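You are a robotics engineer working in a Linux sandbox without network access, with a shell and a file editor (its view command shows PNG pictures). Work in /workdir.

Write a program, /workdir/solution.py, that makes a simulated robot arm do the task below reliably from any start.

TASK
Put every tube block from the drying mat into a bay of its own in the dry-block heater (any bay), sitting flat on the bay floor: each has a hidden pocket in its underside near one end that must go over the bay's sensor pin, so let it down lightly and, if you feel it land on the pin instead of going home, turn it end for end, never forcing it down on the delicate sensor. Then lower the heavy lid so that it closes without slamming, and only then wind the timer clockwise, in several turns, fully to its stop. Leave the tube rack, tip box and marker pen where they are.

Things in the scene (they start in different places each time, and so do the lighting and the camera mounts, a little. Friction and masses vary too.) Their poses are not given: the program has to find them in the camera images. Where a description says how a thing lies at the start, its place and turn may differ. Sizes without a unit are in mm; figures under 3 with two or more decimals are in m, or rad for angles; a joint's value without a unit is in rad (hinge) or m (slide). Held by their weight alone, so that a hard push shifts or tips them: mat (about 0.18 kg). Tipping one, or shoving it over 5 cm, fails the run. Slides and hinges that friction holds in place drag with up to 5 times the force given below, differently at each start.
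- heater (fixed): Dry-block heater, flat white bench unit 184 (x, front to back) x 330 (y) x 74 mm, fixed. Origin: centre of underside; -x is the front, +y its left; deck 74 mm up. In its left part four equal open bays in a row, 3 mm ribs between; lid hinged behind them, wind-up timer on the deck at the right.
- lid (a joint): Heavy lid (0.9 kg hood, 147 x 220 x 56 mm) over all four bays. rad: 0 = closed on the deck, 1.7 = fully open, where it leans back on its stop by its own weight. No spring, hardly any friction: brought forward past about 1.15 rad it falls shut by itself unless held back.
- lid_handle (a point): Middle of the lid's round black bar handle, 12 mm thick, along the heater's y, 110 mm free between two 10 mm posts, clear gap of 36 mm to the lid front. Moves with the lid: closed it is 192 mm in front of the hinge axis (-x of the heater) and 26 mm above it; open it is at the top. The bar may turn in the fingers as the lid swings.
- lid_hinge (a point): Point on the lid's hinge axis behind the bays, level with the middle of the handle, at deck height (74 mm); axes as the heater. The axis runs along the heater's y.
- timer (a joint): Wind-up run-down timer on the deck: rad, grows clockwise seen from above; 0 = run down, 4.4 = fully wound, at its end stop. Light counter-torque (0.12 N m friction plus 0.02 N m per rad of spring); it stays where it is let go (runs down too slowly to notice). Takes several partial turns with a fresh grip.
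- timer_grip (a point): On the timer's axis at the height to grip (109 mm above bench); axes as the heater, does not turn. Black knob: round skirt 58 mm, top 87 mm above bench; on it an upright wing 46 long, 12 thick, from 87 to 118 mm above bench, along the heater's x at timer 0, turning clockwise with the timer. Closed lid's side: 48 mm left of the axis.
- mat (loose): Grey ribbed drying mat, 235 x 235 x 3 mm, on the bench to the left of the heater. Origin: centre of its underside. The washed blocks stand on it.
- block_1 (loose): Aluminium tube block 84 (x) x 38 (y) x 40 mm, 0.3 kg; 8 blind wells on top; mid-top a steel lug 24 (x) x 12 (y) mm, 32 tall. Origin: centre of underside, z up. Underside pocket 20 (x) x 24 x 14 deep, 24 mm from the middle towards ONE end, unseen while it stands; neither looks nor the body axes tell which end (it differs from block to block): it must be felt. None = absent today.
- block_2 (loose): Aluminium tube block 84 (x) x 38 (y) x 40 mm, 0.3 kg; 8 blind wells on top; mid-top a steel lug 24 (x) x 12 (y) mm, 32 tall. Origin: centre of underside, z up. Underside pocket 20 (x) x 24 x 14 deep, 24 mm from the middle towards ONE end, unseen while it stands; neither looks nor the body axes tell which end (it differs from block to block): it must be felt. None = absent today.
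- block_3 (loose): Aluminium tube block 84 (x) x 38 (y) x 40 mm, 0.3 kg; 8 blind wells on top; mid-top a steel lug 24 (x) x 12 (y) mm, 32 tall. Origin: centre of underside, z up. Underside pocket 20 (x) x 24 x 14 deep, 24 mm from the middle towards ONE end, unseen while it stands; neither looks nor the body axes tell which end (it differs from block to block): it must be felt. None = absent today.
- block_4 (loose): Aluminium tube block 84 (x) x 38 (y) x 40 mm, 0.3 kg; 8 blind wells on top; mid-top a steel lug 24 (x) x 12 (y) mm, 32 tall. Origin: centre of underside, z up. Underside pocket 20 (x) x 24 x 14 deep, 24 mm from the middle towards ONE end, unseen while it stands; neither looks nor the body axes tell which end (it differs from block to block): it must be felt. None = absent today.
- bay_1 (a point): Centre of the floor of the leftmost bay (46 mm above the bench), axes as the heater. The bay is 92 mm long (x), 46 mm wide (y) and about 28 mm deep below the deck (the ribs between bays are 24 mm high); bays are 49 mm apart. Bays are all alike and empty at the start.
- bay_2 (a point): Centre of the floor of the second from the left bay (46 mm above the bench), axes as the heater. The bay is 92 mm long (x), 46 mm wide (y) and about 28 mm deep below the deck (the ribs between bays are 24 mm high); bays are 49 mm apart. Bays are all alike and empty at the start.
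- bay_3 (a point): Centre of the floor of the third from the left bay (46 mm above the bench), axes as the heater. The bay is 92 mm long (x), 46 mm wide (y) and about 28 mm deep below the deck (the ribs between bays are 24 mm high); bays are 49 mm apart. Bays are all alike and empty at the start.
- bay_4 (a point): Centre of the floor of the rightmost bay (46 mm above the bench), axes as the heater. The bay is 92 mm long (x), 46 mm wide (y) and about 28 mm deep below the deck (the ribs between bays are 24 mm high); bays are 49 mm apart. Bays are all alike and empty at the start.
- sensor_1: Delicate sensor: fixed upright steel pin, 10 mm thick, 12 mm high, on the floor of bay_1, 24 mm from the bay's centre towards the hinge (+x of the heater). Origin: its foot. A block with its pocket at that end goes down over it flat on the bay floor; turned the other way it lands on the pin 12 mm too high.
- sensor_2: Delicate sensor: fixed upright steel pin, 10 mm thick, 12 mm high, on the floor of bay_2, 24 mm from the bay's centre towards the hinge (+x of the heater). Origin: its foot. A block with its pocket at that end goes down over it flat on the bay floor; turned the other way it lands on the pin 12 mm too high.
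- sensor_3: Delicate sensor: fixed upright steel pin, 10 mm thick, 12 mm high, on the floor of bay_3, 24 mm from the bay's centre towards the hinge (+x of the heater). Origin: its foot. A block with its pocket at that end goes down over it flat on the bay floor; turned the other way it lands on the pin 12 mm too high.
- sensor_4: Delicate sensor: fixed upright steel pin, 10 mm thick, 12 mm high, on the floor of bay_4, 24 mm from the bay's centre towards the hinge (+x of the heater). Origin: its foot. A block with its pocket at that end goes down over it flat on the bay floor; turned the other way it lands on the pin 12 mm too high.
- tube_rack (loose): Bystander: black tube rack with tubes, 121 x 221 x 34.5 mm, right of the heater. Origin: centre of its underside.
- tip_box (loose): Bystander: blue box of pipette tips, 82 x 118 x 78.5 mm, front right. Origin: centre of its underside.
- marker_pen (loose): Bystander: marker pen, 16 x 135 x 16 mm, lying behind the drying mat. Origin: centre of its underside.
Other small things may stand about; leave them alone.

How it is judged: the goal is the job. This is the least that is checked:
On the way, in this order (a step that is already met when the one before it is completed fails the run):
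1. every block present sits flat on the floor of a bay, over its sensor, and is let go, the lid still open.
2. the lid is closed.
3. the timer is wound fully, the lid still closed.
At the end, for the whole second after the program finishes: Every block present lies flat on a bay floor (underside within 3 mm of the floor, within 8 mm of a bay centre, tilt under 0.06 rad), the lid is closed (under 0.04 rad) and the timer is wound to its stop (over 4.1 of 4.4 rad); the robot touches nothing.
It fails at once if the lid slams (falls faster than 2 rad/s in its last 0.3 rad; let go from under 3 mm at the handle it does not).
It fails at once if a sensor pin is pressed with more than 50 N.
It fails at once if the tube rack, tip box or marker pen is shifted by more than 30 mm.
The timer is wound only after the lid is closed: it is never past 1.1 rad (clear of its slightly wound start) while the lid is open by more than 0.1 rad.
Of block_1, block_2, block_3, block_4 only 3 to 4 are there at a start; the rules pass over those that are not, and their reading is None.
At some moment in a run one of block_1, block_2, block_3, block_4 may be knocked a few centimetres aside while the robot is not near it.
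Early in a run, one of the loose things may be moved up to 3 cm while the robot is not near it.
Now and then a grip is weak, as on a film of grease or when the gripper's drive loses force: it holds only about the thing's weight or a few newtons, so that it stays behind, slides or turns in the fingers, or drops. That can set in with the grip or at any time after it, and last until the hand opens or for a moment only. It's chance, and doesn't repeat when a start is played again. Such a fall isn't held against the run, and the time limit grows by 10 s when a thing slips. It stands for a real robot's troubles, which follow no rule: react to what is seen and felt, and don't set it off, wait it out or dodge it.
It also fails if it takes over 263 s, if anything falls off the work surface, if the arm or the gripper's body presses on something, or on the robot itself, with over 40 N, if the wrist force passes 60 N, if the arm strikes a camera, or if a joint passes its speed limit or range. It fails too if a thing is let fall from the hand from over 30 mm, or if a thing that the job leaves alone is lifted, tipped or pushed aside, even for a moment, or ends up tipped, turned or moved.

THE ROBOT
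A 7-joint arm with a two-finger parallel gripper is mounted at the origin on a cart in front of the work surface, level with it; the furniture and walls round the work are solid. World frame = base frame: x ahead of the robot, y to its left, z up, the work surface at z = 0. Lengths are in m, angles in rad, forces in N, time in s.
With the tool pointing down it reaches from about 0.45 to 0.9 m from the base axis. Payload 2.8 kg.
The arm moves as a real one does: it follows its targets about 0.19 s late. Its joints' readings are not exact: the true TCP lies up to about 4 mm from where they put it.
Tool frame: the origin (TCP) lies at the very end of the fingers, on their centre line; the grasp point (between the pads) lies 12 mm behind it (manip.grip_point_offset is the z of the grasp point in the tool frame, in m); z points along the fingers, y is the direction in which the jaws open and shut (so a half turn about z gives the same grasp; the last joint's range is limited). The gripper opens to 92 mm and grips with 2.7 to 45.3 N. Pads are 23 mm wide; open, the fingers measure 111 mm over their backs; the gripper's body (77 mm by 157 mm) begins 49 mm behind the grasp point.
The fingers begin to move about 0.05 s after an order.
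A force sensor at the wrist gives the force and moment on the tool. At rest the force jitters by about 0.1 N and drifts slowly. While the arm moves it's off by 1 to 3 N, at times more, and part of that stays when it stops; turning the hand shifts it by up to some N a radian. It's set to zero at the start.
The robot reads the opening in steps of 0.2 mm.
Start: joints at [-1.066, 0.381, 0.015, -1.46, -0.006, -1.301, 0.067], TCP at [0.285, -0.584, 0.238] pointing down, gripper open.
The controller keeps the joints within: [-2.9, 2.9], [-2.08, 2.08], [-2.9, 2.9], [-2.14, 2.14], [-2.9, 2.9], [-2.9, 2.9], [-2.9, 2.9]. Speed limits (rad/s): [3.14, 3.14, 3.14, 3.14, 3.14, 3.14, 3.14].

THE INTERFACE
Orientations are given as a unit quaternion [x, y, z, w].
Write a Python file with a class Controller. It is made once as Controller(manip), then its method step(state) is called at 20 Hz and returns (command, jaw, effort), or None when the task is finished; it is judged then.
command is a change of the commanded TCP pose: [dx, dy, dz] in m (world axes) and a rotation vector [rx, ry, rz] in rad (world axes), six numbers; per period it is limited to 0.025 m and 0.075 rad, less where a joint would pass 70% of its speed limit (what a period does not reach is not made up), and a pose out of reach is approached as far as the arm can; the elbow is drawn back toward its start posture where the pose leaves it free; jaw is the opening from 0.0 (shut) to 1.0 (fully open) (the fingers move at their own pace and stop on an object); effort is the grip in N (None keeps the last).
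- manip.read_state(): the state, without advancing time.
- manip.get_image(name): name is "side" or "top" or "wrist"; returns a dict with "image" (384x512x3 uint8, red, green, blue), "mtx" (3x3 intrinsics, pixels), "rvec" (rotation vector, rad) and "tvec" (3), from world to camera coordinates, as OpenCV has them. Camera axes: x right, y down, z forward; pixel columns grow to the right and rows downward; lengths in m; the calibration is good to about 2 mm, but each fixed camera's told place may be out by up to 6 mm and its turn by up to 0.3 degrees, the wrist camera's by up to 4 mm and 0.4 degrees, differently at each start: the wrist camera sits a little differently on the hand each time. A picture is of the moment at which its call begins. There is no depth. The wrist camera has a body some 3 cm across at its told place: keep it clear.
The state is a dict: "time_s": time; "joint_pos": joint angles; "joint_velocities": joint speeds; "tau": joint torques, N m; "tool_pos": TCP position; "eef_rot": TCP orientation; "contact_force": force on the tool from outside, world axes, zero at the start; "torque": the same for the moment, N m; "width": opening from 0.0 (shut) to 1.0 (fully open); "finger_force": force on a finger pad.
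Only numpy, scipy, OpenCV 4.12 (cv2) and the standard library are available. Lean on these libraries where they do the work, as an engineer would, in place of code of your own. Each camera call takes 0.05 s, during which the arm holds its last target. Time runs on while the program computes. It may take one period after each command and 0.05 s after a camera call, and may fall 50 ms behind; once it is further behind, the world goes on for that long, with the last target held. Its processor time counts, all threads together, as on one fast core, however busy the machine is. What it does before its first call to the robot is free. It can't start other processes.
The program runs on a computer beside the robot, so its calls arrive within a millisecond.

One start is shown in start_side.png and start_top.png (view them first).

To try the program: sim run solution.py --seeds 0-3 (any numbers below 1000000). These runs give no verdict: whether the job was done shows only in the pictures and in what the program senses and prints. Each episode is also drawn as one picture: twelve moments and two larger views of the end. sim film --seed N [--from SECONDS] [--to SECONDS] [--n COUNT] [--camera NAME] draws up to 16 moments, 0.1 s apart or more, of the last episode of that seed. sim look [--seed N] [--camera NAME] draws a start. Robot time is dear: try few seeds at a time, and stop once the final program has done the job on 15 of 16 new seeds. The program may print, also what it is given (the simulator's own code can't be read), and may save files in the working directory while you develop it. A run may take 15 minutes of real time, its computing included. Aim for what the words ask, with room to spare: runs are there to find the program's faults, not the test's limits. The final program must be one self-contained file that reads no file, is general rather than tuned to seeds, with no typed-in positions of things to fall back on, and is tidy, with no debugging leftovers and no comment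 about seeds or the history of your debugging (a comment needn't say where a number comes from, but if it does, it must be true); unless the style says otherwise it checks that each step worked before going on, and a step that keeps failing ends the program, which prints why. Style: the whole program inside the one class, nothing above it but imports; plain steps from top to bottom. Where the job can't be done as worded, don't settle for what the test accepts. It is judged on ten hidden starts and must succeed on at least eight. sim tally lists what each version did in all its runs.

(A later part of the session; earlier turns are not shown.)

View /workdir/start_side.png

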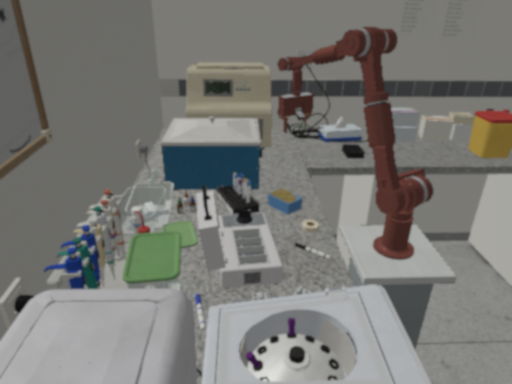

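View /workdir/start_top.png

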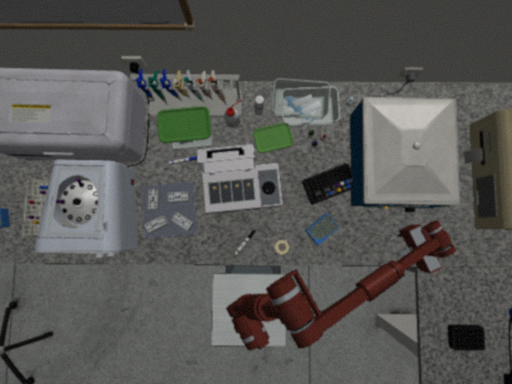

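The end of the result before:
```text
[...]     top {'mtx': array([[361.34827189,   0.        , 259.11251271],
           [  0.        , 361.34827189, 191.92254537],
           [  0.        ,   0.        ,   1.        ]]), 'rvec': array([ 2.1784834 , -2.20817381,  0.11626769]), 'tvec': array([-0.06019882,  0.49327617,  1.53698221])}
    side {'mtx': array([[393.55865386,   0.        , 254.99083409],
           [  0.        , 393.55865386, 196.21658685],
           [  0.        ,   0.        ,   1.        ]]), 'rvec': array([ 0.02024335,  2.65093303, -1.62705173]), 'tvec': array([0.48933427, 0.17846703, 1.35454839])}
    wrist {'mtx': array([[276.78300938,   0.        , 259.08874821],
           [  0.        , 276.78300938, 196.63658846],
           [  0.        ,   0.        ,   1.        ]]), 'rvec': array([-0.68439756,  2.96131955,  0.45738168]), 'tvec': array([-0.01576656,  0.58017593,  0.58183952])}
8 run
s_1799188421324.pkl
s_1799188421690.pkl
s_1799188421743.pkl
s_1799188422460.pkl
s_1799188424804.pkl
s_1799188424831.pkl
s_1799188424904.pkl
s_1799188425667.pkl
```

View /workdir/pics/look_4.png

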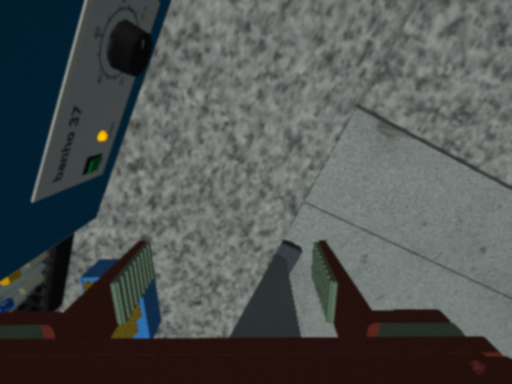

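```bash
cd /workdir; cat > lib.py <<'E'
import numpy as np, cv2, pickle, glob
from scipy.spatial.transform import Rotation as R
def proj(c,P):
    Rm=cv2.Rodrigues(np.array(c['rvec']))[0]; q=(np.asarray(P)@Rm.T+c['tvec'])@c['mtx'].T
    return q[...,:2]/q[...,2:]
def ortho(c,z,x0,x1,y0,y1,res):
    X,Y=np.meshgrid(np.arange(x1,x0,-res),np.arange(y1,y0,-res),indexing='ij')
    uv=proj(c,np.stack([X,Y,np.full_like(X,z)],-1)).astype(np.float32)
    return cv2.remap(c['image'],uv[...,0],uv[...,1],cv2.INTER_CUBIC)
def campos(c):
    Rm=cv2.Rodrigues(np.array(c['rvec']))[0]; return -Rm.T@c['tvec'],Rm.T
E
cat > a.py <<'E'
from lib import *
ims=[]
for f in sorted(glob.glob('d/s_*.pkl')):
    d=pickle.load(open(f,'rb'))
    ims.append(ortho(d['top'],0.05,0.25,0.85,-0.4,0.55,0.0015))
    print(campos(d['top'])[0],campos(d['side'])[0])
p,Rc=campos(d['wrist']);T=R.from_quat(d['st']['eef_rot']).as_matrix()
print(T,T.T@(p-d['st']['tool_pos']),T.T@Rc)
cv2.imwrite('v.png',np.vstack([np.hstack(ims[i:i+2]) for i in range(0,8,2)])[...,::-1])
E
python3 a.py
```

View /workdir/v.png

```text
[ 0.36851841 -0.02442762  1.58129356] [0.53371245 1.13224178 0.76874555]
[ 0.35456656 -0.04264278  1.60567878] [0.55637383 1.13218074 0.78703519]
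[ 0.36829464 -0.03511822  1.57680981] [0.55129476 1.13723339 0.79194811]
[ 0.36981687 -0.0430689   1.60059569] [0.53332644 1.12972401 0.78373169]
[ 0.34356719 -0.03635469  1.60473563] [0.56325548 1.12786698 0.77682332]
[ 0.35145649 -0.05428279  1.60195027] [0.53634722 1.12641376 0.79414346]
[ 0.37017898 -0.03592033  1.57333633] [0.54126005 1.13851477 0.79306974]
[ 0.36901739 -0.02489016  1.57240778] [0.53509905 1.11295683 0.76229649]
[[ 4.38177481e-01 -8.98888152e-01  7.64637939e-04]
 [-8.98888453e-01 -4.38177112e-01  6.06376569e-04]
 [-2.10017870e-04 -9.53024772e-04 -9.99999524e-01]] [ 0.07883489  0.01627247 -0.14270169] [[ 5.65742086e-04 -9.53515071e-01 -3.01344802e-01]
 [ 9.99999816e-01  4.73727246e-04  3.78423365e-04]
 [-2.18077138e-04 -3.01344961e-01  9.53515163e-01]]
```

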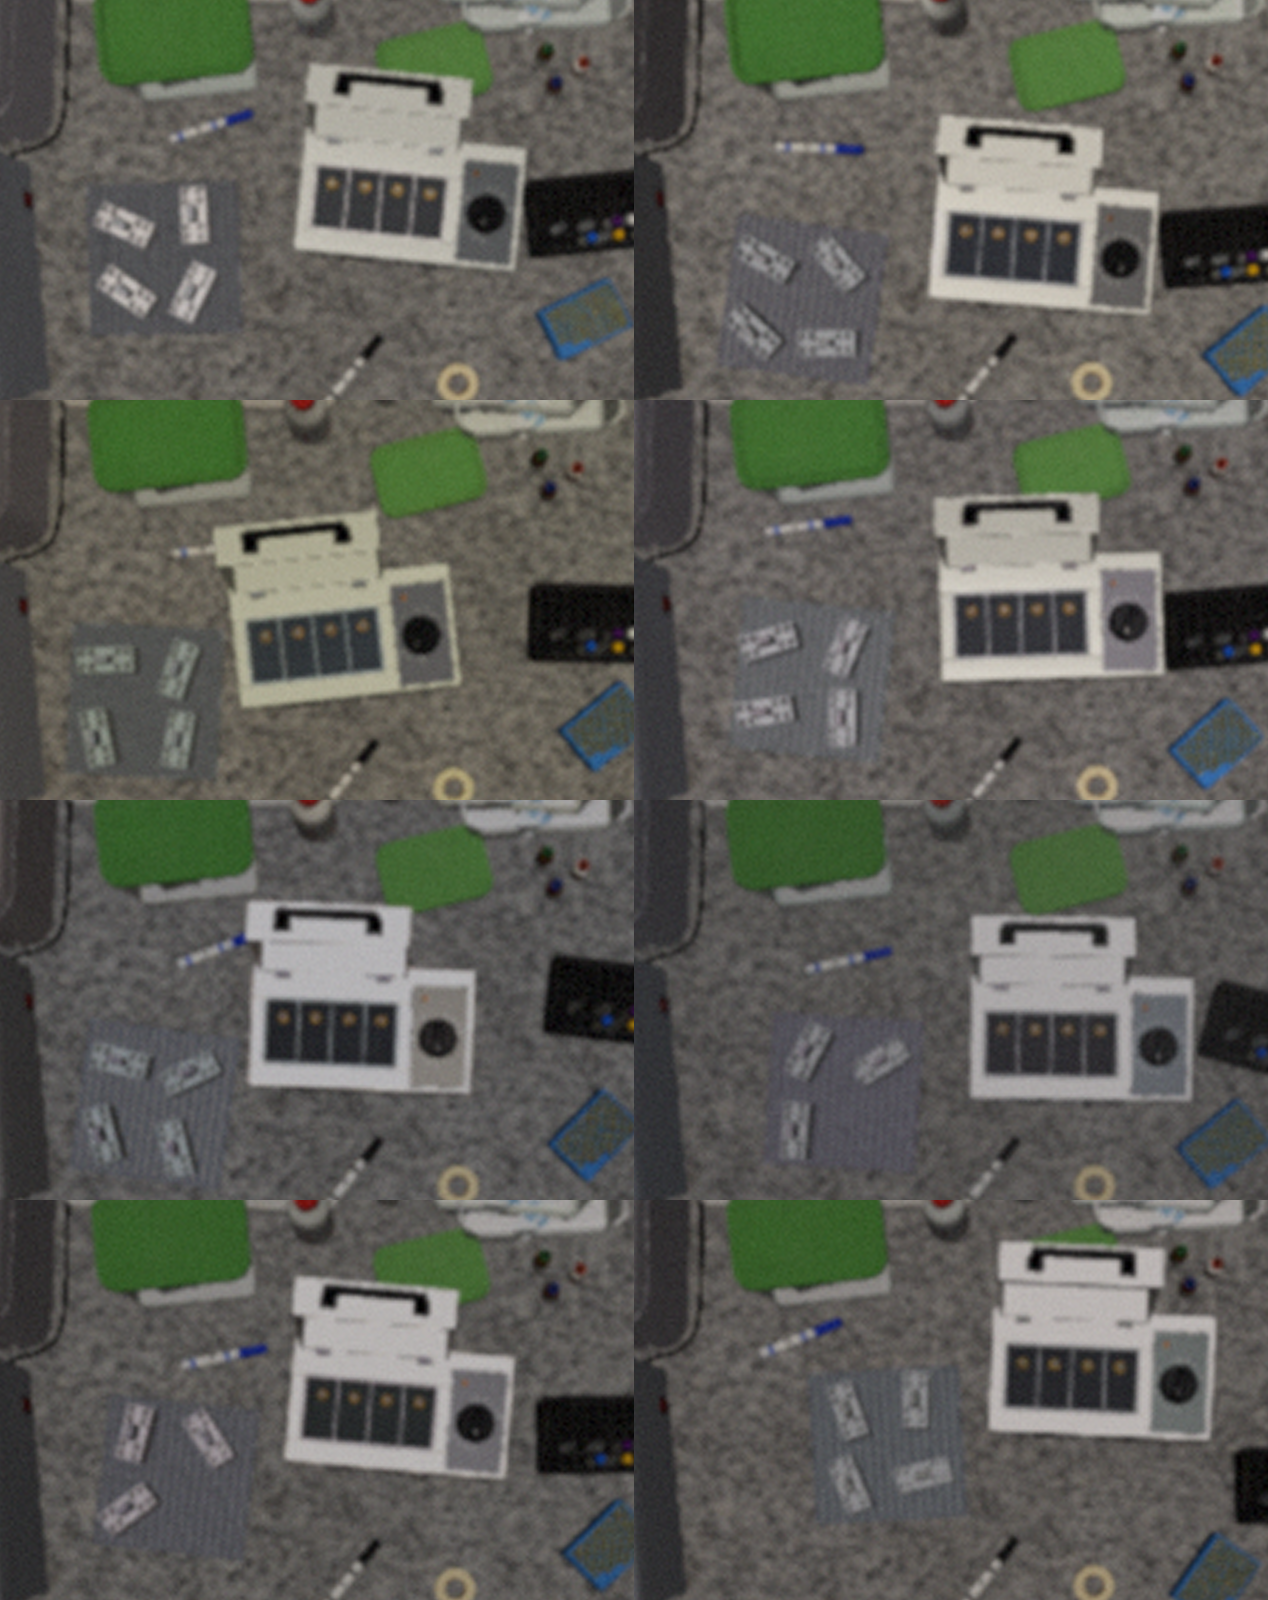

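```bash
cd /workdir; cat > probe1.py <<'E'
import numpy as np, cv2, pickle, os, time
from scipy.spatial.transform import Rotation as R
class Controller:
    def __init__(s, m):
        s.m=m; s.g=None; s.log=[]; s.ims=[]; s.jaw=1.0
    def step(s, st):
        s.st=st
        if s.g is None:
            s.p=st['tool_pos'].copy(); s.r=R.from_quat(st['eef_rot']); s.g=s.run()
        s.log.append(dict(st,cp=s.p.copy(),cr=s.r.as_quat()))
        c=next(s.g,None)
        if c is None or len(s.log)%100==0: pickle.dump((s.log,s.ims),open('d/p1.pkl','wb'))
        return c
    def down(s,yaw,tilt=0): return R.from_euler('z',yaw)*R.from_euler('y',tilt)*R.from_euler('x',np.pi)
    def move(s,p,r,v=0.25,w=1.0,hold=12):
        p=np.array(p);p0=s.p;r0=s.r;rv=(r*r0.inv()).as_rotvec()
        n=int(max(np.linalg.norm(p-p0)/v,np.linalg.norm(rv)/w,0.3)*1.5*20)
        for i in range(1,n+1+hold):
            u=min(i/n,1);u=u*u*(3-2*u)
            q=p0+(p-p0)*u;rr=R.from_rotvec(rv*u)*r0
            c=np.r_[q-s.p,(rr*s.r.inv()).as_rotvec()];s.p=q;s.r=rr
            yield c,s.jaw,20
        print(round(s.st['time_s'],2),np.round(s.st['tool_pos']-p,4),np.round((R.from_quat(s.st['eef_rot'])*r.inv()).as_rotvec(),3),np.round(s.st['joint_pos'],2),np.round(s.st['contact_force'],1))
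    def snap(s,n='wrist'):
        s.ims.append(dict(s.m.get_image(n),st=s.st,name=n))
    def run(s):
        s.snap('top');s.snap('side')
        yield from s.move([.3,-.4,.36],s.down(-.9),hold=0)
        yield from s.move([.48,0,.36],s.down(0)); s.snap()
        yield from s.move([.45,0,.22],s.down(0)); s.snap()
        yield from s.move([.46,0.0,.22],s.down(-1.57)); s.snap()
        yield from s.move([.46,0.0,.22],s.down(1.57)); s.snap(); s.snap('side')
        yield from s.move([.46,0.0,.16],s.down(1.57)); s.snap()
        yield from s.move([.42,0.27,.22],s.down(0)); s.snap()
        s.jaw=0.5
        yield from s.move([.42,0.27,.13],s.down(-1)); s.snap()
        s.jaw=0.26
        yield from s.move([.36,0.22,.13],s.down(-1)); s.snap()
        s.jaw=0
        yield from s.move([.33,0.2,.13],s.down(0)); s.snap()
        yield from s.move([.42,0.1,.3],s.down(1.5,.4)); s.snap()
        yield from s.move([.42,0.1,.3],s.down(-1.0,.4)); s.snap()
E
sim run probe1.py --seeds 0
cat > a.py <<'E'
from lib import *
log,ims=pickle.load(open('d/p1.pkl','rb'))
I=[c['image'] for c in ims[2:]]
cv2.imwrite('v.png',np.vstack([np.hstack(I[i:i+3]) for i in range(0,12,3)])[...,::-1])
E
python3 a.py
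```

View /workdir/v.png

```text
seed 0: ran (32.65 s)
  peaks (forces smoothed over 0.04 s; joint_speed as a share of its limit): {'wrist_N': 0.88, 'joint_speed': 0.44}
  printed:
    1.4 [-0.0011 -0.0115 -0.0056] [-0.001  0.001 -0.012] [-0.9   0.05  0.05 -1.62 -0.   -1.47  0.05] [-0.6  1.3 -0.3]
    4.6 [-0.0005 -0.0006  0.0013] [-0.001 -0.    -0.   ] [-0.14 -0.04  0.22 -1.7   0.01 -1.48  0.08] [-3.1 -1.1 -0.3]
    6.1 [ 0.0002 -0.0004  0.0012] [-0.001 -0.003  0.   ] [ 0.01 -0.01  0.08 -1.97  0.   -1.18  0.09] [-2.9 -0.6 -0. ]
    9.1 [-0.0005 -0.0005  0.0013] [-0.     0.001  0.   ] [ 0.13  0.03 -0.04 -1.93  0.   -1.19  1.66] [ 1.  -0.3 -0. ]
    14.45 [-0.0005 -0.0005  0.0013] [ 0.    -0.001  0.   ] [ 0.16  0.03 -0.07 -1.93  0.   -1.19 -1.48] [-2.9 -5.5  0.1]
    15.6 [-0.0003 -0.0006  0.0016] [ 0.    -0.001  0.   ] [ 0.17  0.09 -0.08 -2.    0.01 -1.05 -1.49] [-2.6 -6.1  0.1]
    18.6 [-0.0004 -0.0007  0.0012] [-0.001 -0.    -0.   ] [ 0.62  0.09  0.04 -1.86 -0.01 -1.19  0.66] [-3.4 -1.3  0.3]
    20.7 [-0.0003 -0.0004  0.0015] [-0.  0.  0.] [ 0.72  0.2  -0.08 -1.94  0.02 -1.    1.64] [-0.1  0.3 -0.1]
    21.8 [-0.0006 -0.0003  0.0012] [-0.001  0.001  0.001] [ 0.78  0.06 -0.14 -2.11  0.01 -0.98  1.64] [-0.1  0.4 -0.2]
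    23.95 [-0.0003 -0.0004  0.0014] [-0.001 -0.001  0.001] [ 1.2   0.04 -0.54 -2.13  0.03 -0.97  0.65] [-2.9 -1.1 -0.1]
    26.9 [0.0004 0.0001 0.0022] [ 0.002 -0.003  0.001] [ 0.89  0.07 -0.36 -1.79 -0.3  -1.52 -0.92] [-3.  -5.7  0.9]
    31.3 [-0.0005 -0.0002  0.0014] [0.    0.001 0.   ] [ 0.34  0.07 -0.26 -1.74  0.37 -1.54  1.03] [-0.3  0.2  1.3]
seed 0 drawn, picture: /workdir/pics/film_9_0.png
1 run
```

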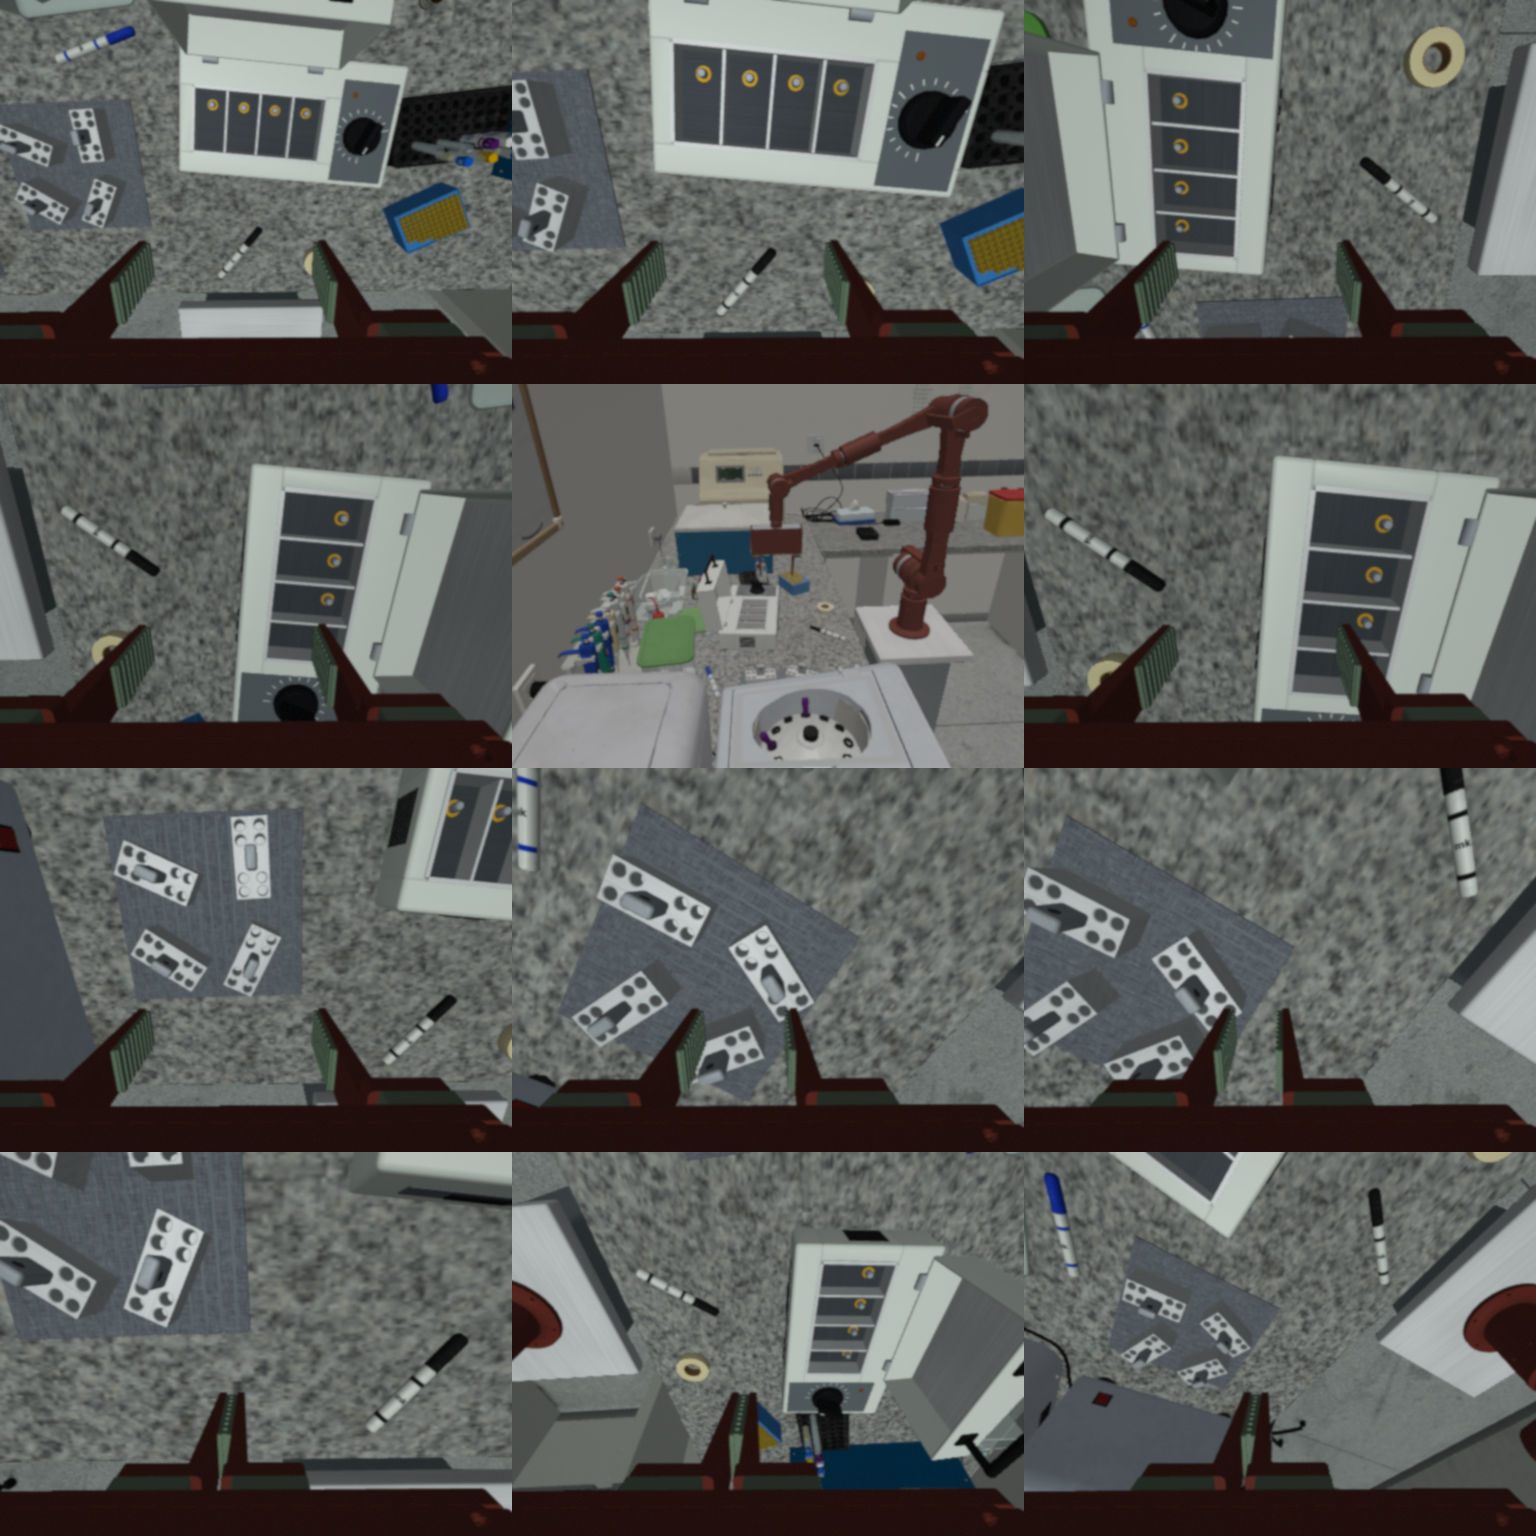

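```bash
cd /workdir; cat > a.py <<'E'
from lib import *
from scipy.optimize import least_squares
import itertools
np.set_printoptions(precision=4,suppress=True,linewidth=150)
log,ims=pickle.load(open('d/p1.pkl','rb'))
Q=np.array([l['joint_pos'] for l in log]);P=np.array([l['tool_pos'] for l in log]);RR=R.from_quat([l['eef_rot'] for l in log])
for sg in itertools.product([1,-1],repeat=5):
    s=[1,sg[0],sg[1],sg[2],sg[3],sg[4],1]
    r=R.identity(len(Q));Ms=[r.as_matrix()]
    for i,a in enumerate('zyzyzyz'):
        r=r*R.from_euler(a,s[i]*Q[:,i]);Ms.append(r.as_matrix())
    d=(r.inv()*RR);e=(d*d[0].inv()).magnitude().max()
    if e<0.02:
        A=np.stack([Ms[i][:,:,2] for i in (1,3,5,7)]+[Ms[i][:,:,k] for i in (1,3,5,7) for k in (0,1)]+[Ms[2][:,:,0],Ms[4][:,:,0]],-1).reshape(-1,14)
        x=np.linalg.lstsq(A,P.ravel(),rcond=None)[0];print(s,e,d[0].as_rotvec(),x,np.abs(A@x-P.ravel()).max())
for l in log[28:100:3]: print(l['time_s'],l['cp'],l['tool_pos']-l['cp'],l['contact_force'],l['torque'])
print([ (round(l['width']*92,1),round(l['finger_force'],1)) for l in log if 18.5<l['time_s']<23][::2])
a=ortho(ims[3],0.074,0.42,0.68,-0.26,0.13,0.0003)
b=ortho(ims[9],0.043,0.36,0.60,0.03,0.42,0.0003)
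cv2.imwrite('v.png',np.vstack([a[:,:1300],b[:,:1300]])[...,::-1])
E
python3 a.py
```

View /workdir/v.png

```text
[1, 1, 1, -1, 1, -1, 1] 9.274618231641161e-16 [ 0.     -0.      3.1416] [ 0.2105  0.4877  0.4838  0.2954 -0.      0.0671  0.     -0.0679  0.     -0.04   -0.     -0.      0.      0.    ] 1.1657341758564144e-15
1.5 [ 0.3008 -0.3983  0.36  ] [-0.0014 -0.0065 -0.0013] [-0.8623  0.7173 -0.0375] [0.0252 0.0353 0.0195]
1.65 [ 0.3047 -0.3896  0.36  ] [-0.0037 -0.0094  0.0005] [-0.4578  0.561   0.0353] [0.01   0.0257 0.0012]
1.8 [ 0.3115 -0.3745  0.36  ] [-0.0084 -0.0184  0.0009] [-0.9491  0.0429 -0.193 ] [-0.0018  0.0283 -0.0068]
1.95 [ 0.3208 -0.3539  0.36  ] [-0.0131 -0.0252  0.0011] [-0.174   0.1669 -0.4121] [0.0125 0.0426 0.0027]
2.1 [ 0.3321 -0.3286  0.36  ] [-0.0138 -0.0298  0.0013] [-1.3689 -0.1342  0.3016] [-0.0056  0.0471  0.0156]
2.25 [ 0.3451 -0.2997  0.36  ] [-0.0151 -0.0338  0.0015] [-1.1667 -0.1056  0.4451] [-0.0094  0.0481  0.0071]
2.4 [ 0.3594 -0.268   0.36  ] [-0.0163 -0.0372  0.0015] [-1.484  -0.0581 -0.6787] [-0.0005  0.0519  0.0038]
2.55 [ 0.3745 -0.2345  0.36  ] [-0.0173 -0.0397  0.0015] [-1.7561 -0.2302 -0.2252] [-0.0075  0.0548  0.0027]
2.7 [ 0.39 -0.2   0.36] [-0.0179 -0.0412  0.0016] [-1.9737  0.4825 -0.8916] [0.0005 0.058  0.0172]
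2.85 [ 0.4055 -0.1655  0.36  ] [-0.0181 -0.0416  0.0016] [-1.9284 -1.0517  0.3455] [-0.0077  0.0783  0.0067]
3.0 [ 0.4206 -0.132   0.36  ] [-0.0178 -0.0408  0.0016] [-2.8012 -1.775   0.223 ] [-0.0232  0.0677  0.0224]
3.15 [ 0.4349 -0.1003  0.36  ] [-0.0175 -0.0382  0.0016] [-2.1021 -0.3319 -0.5185] [-0.0137  0.0745  0.0161]
3.3 [ 0.4479 -0.0714  0.36  ] [-0.0175 -0.0331  0.0006] [-2.7196 -0.9739 -0.5348] [-0.0158  0.0931  0.0229]
3.45 [ 0.4592 -0.0461  0.36  ] [-0.0158 -0.0279  0.0006] [-3.1534 -0.6617  0.6211] [-0.0145  0.0891  0.0249]
3.6 [ 0.4685 -0.0255  0.36  ] [-0.0139 -0.0223  0.0005] [-3.5763 -0.8482 -0.9863] [-0.022   0.1126  0.0285]
3.75 [ 0.4753 -0.0104  0.36  ] [-0.0107 -0.0173  0.0009] [-3.0668 -0.7867 -0.5197] [-0.0127  0.109   0.015 ]
3.9 [ 0.4792 -0.0017  0.36  ] [-0.0067 -0.011   0.0011] [-2.9645 -1.3731 -0.7025] [-0.0191  0.101   0.035 ]
4.05 [0.48 0.   0.36] [-0.0028 -0.0037  0.0012] [-3.1029 -0.8836 -0.247 ] [-0.0003  0.1008  0.0228]
4.2 [0.48 0.   0.36] [-0.0011 -0.0012  0.0012] [-3.1433 -1.0269  0.0555] [-0.0222  0.1043  0.0282]
4.35 [0.48 0.   0.36] [-0.0006 -0.0008  0.0013] [-3.1505 -1.3295 -0.2191] [-0.0225  0.0963  0.0383]
4.5 [0.48 0.   0.36] [-0.0005 -0.0007  0.0013] [-3.0381 -1.1785 -0.1985] [-0.0299  0.0969  0.0256]
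4.7 [0.4797 0.     0.3586] [-0.0002 -0.0005  0.0027] [-3.3155 -1.0243 -0.1456] [-0.0302  0.1142  0.0161]
4.85 [0.4758 0.     0.3404] [ 0.0045 -0.0004  0.0197] [-3.0185 -1.6347  0.6308] [-0.0322  0.099   0.0256]
5.0 [0.4689 0.     0.3083] [ 0.008  -0.0004  0.0351] [-2.7891 -1.4697  0.386 ] [-0.0228  0.1029  0.0233]
[(92.0, 0.0), (92.0, 0.0), (76.1, 0.0), (52.9, 0.0), (46.8, 0.0), (46.1, 0.0), (45.9, 0.0), (45.9, 0.0), (45.9, 0.0), (45.9, 0.0), (45.9, 0.0), (45.9, 0.0), (45.9, 0.0), (45.9, 0.0), (45.9, 0.0), (45.9, 0.0), (45.9, 0.0), (45.9, 0.0), (45.9, 0.0), (45.9, 0.0), (45.9, 0.0), (45.9, 0.0), (40.5, 0.0), (26.3, 0.0), (24.3, 0.0), (23.9, 0.0), (23.9, 0.0), (23.9, 0.0), (23.9, 0.0), (23.9, 0.0), (23.9, 0.0), (23.9, 0.0), (23.9, 0.0), (8.3, 0.0), (0.9, 0.0), (0.5, 0.0), (0.5, 0.0), (0.5, 0.0), (0.5, 0.0), (0.5, 0.0), (0.5, 0.0), (0.5, 0.0), (0.5, 0.0)]
```

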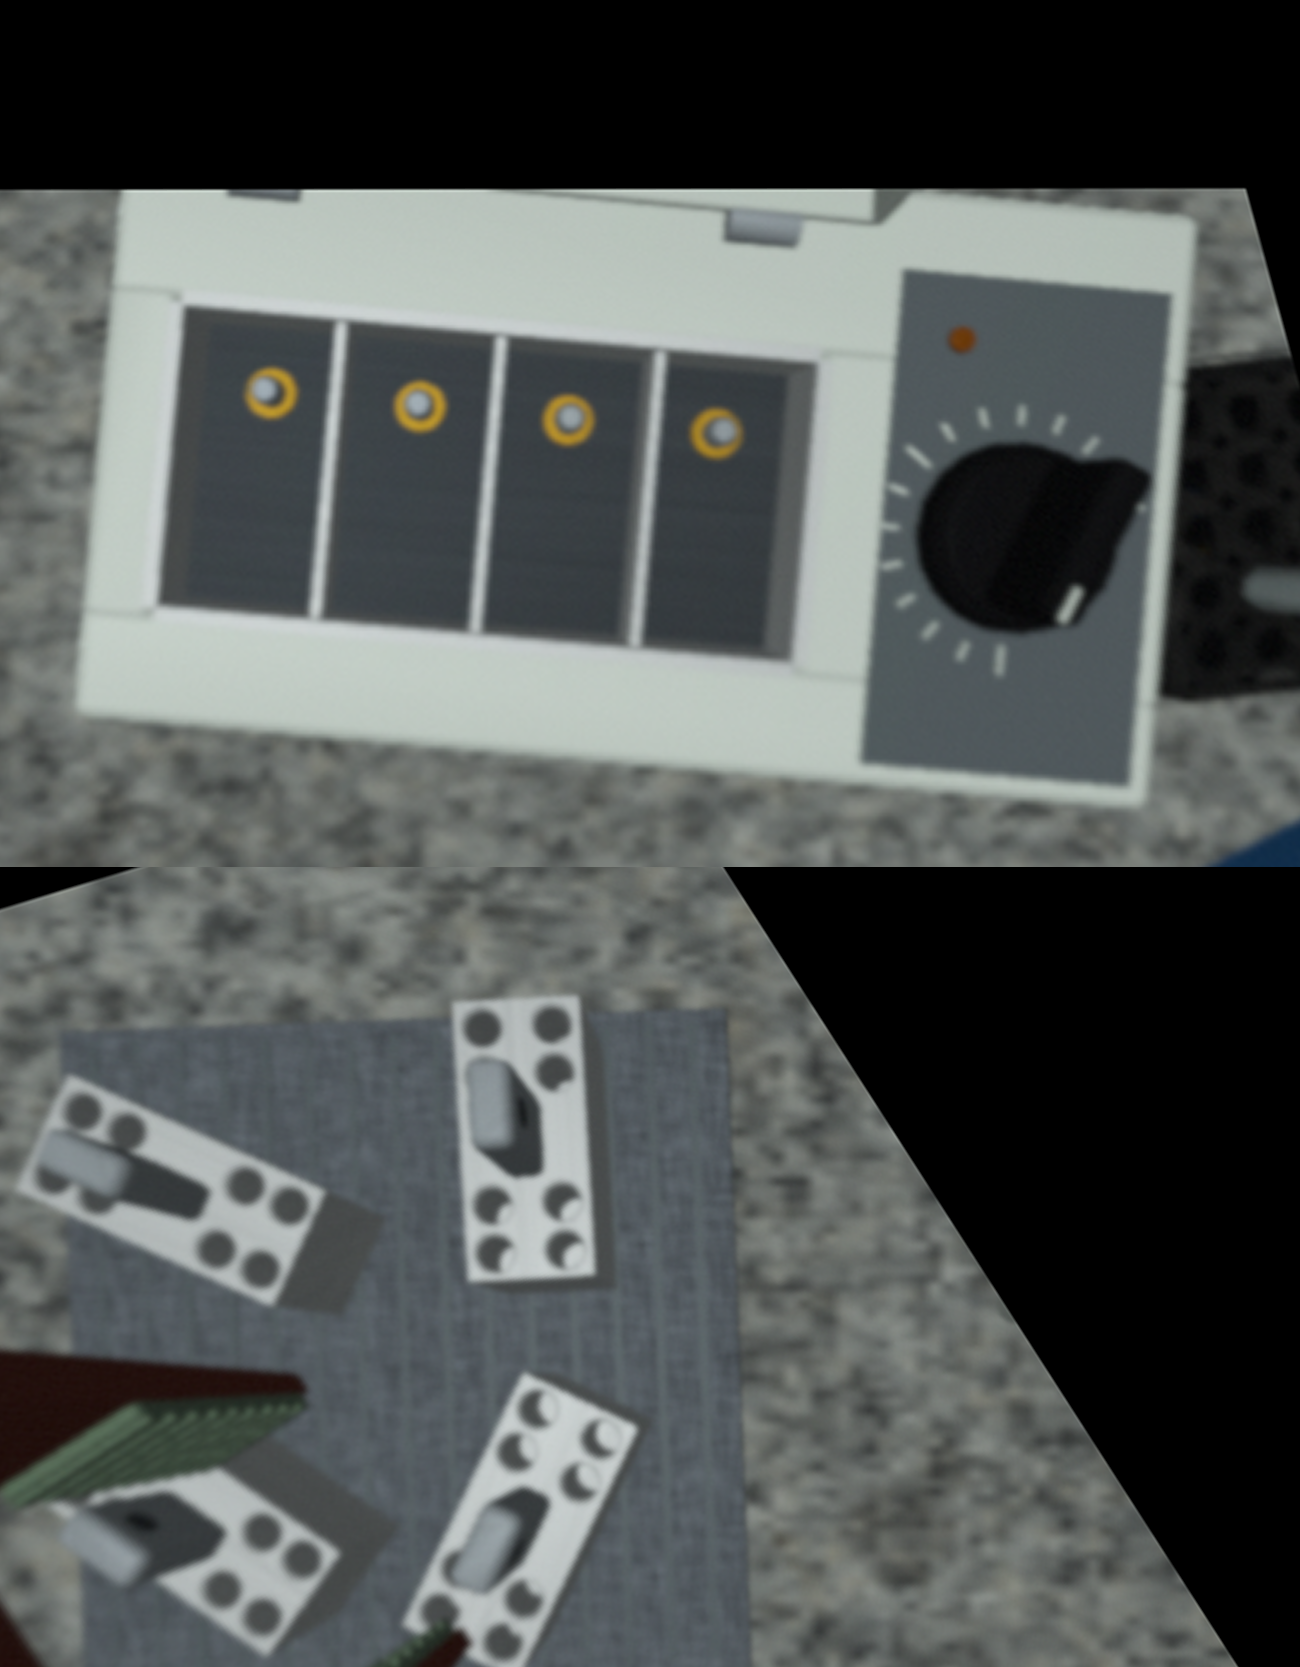

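```bash
cd /workdir; cat > b.py <<'E'
from lib import *
from scipy.optimize import least_squares
from scipy import ndimage
np.set_printoptions(precision=4,suppress=True,linewidth=150)
log,ims=pickle.load(open('d/p1.pkl','rb'))
def corr(c,e):
    Rm=R.from_rotvec(c['rvec']);d=R.from_rotvec(e[3:])
    return dict(c,rvec=(d*Rm).as_rotvec(),tvec=d.apply(c['tvec'])+e[:3])
def rect(a,b,z,st=0.004):
    P=[];N=[]
    for s in(1,-1):
        for t in np.arange(-b+.004,b-.003,st):P.append([s*a,t,z]);N.append([s,0,0])
        for t in np.arange(-a+.004,a-.003,st):P.append([t,s*b,z]);N.append([0,s,0])
    return np.array(P),np.array(N,float)
P,N=rect(.046,.0965,.074)
def W(h,P): return R.from_euler('z',h[2]).apply(P)+[h[0],h[1],0]
def edges(c,P,N,rng):
    g=c['image'].astype(np.float32).mean(2)
    uv=proj(c,P);T=np.cross(N,[0,0,1]);t=proj(c,P+1e-3*T)-uv;n=np.c_[t[:,1],-t[:,0]];n/=np.linalg.norm(n,axis=1)[:,None]
    n*=np.sign(((proj(c,P+1e-3*N)-uv)*n).sum(1))[:,None]
    s=np.arange(-rng,rng+.01,.1);q=(uv[:,None]+s[None,:,None]*n[:,None]).astype(np.float32)
    pr=ndimage.gaussian_filter1d(cv2.remap(g,q[...,0],q[...,1],cv2.INTER_LINEAR),8,axis=1,order=1,mode='nearest')*10
    k=pr.argmax(1);ok=(pr.max(1)>12)&(uv[:,1]<235)
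    return uv+s[k,None]*n,n,ok
for idx in ([3,4,5],[2,3,4,5,7],[3,4,7],[4,5]):
    V=[ims[i] for i in idx];x=np.r_[.535,-.0167,-.0895,np.zeros(6)]
    for rng in(10,4,3):
        E=[edges(corr(c,x[3:]),W(x,P),W(x,N)-W(x,0*N),rng) for c in V]
        f=lambda x:np.concatenate([((proj(corr(c,x[3:]),W(x,P))-q)*n).sum(1)[ok] for c,(q,n,ok) in zip(V,E)]+[x[3:6]/.01,x[6:]/.01])
        r=least_squares(f,x,loss='soft_l1',f_scale=.5,x_scale=1e-3);x=r.x
    print(idx,x,np.median(abs(r.fun)),len(r.fun))
    if len(idx)==5: X=x
def ho(c,z,x0,x1,y0,y1,res):
    A,B=np.meshgrid(np.arange(x1,x0,-res),np.arange(y1,y0,-res),indexing='ij')
    uv=proj(corr(c,X[3:]),W(X,np.stack([A,B,np.full_like(A,z)],-1).reshape(-1,3))).astype(np.float32).reshape(*A.shape,2)
    im=cv2.remap(c['image'],uv[...,0],uv[...,1],cv2.INTER_CUBIC)
    for v in np.arange(-.3,.3,.02):
        r=int(round((x1-v)/res));cc=int(round((y1-v)/res))
        if 0<=r<im.shape[0]: im[r,::3]=(255,0,0);cv2.putText(im,'%d'%round(v*1000),(0,r),0,.4,(255,255,0))
        if 0<=cc<im.shape[1]: im[::3,cc]=(255,0,0);cv2.putText(im,'%d'%round(v*1000),(cc,12),0,.4,(255,255,0))
    return im
cv2.imwrite('v.png',np.vstack([ho(ims[i],.074,-.09,.12,-.22,.13,.00025) for i in (3,4)])[...,::-1])
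E
python3 b.py
```

View /workdir/v.png

```text
[3, 4, 5] [ 0.5391 -0.0164 -0.09    0.0008  0.0022  0.0055 -0.0008 -0.0031 -0.0009] 0.29196775276364506 335
[2, 3, 4, 5, 7] [ 0.5392 -0.0161 -0.0877  0.0023  0.0019  0.0057 -0.0018 -0.0075  0.0002] 0.20461714976942225 547
[3, 4, 7] [ 0.5391 -0.0168 -0.0942  0.0007  0.0015  0.0052 -0.0036 -0.0022 -0.0048] 0.2036816351510387 322
[4, 5] [ 0.5396 -0.0164 -0.0902  0.0012  0.0011  0.0069 -0.002  -0.0042 -0.0012] 0.010337284184668725 199
```

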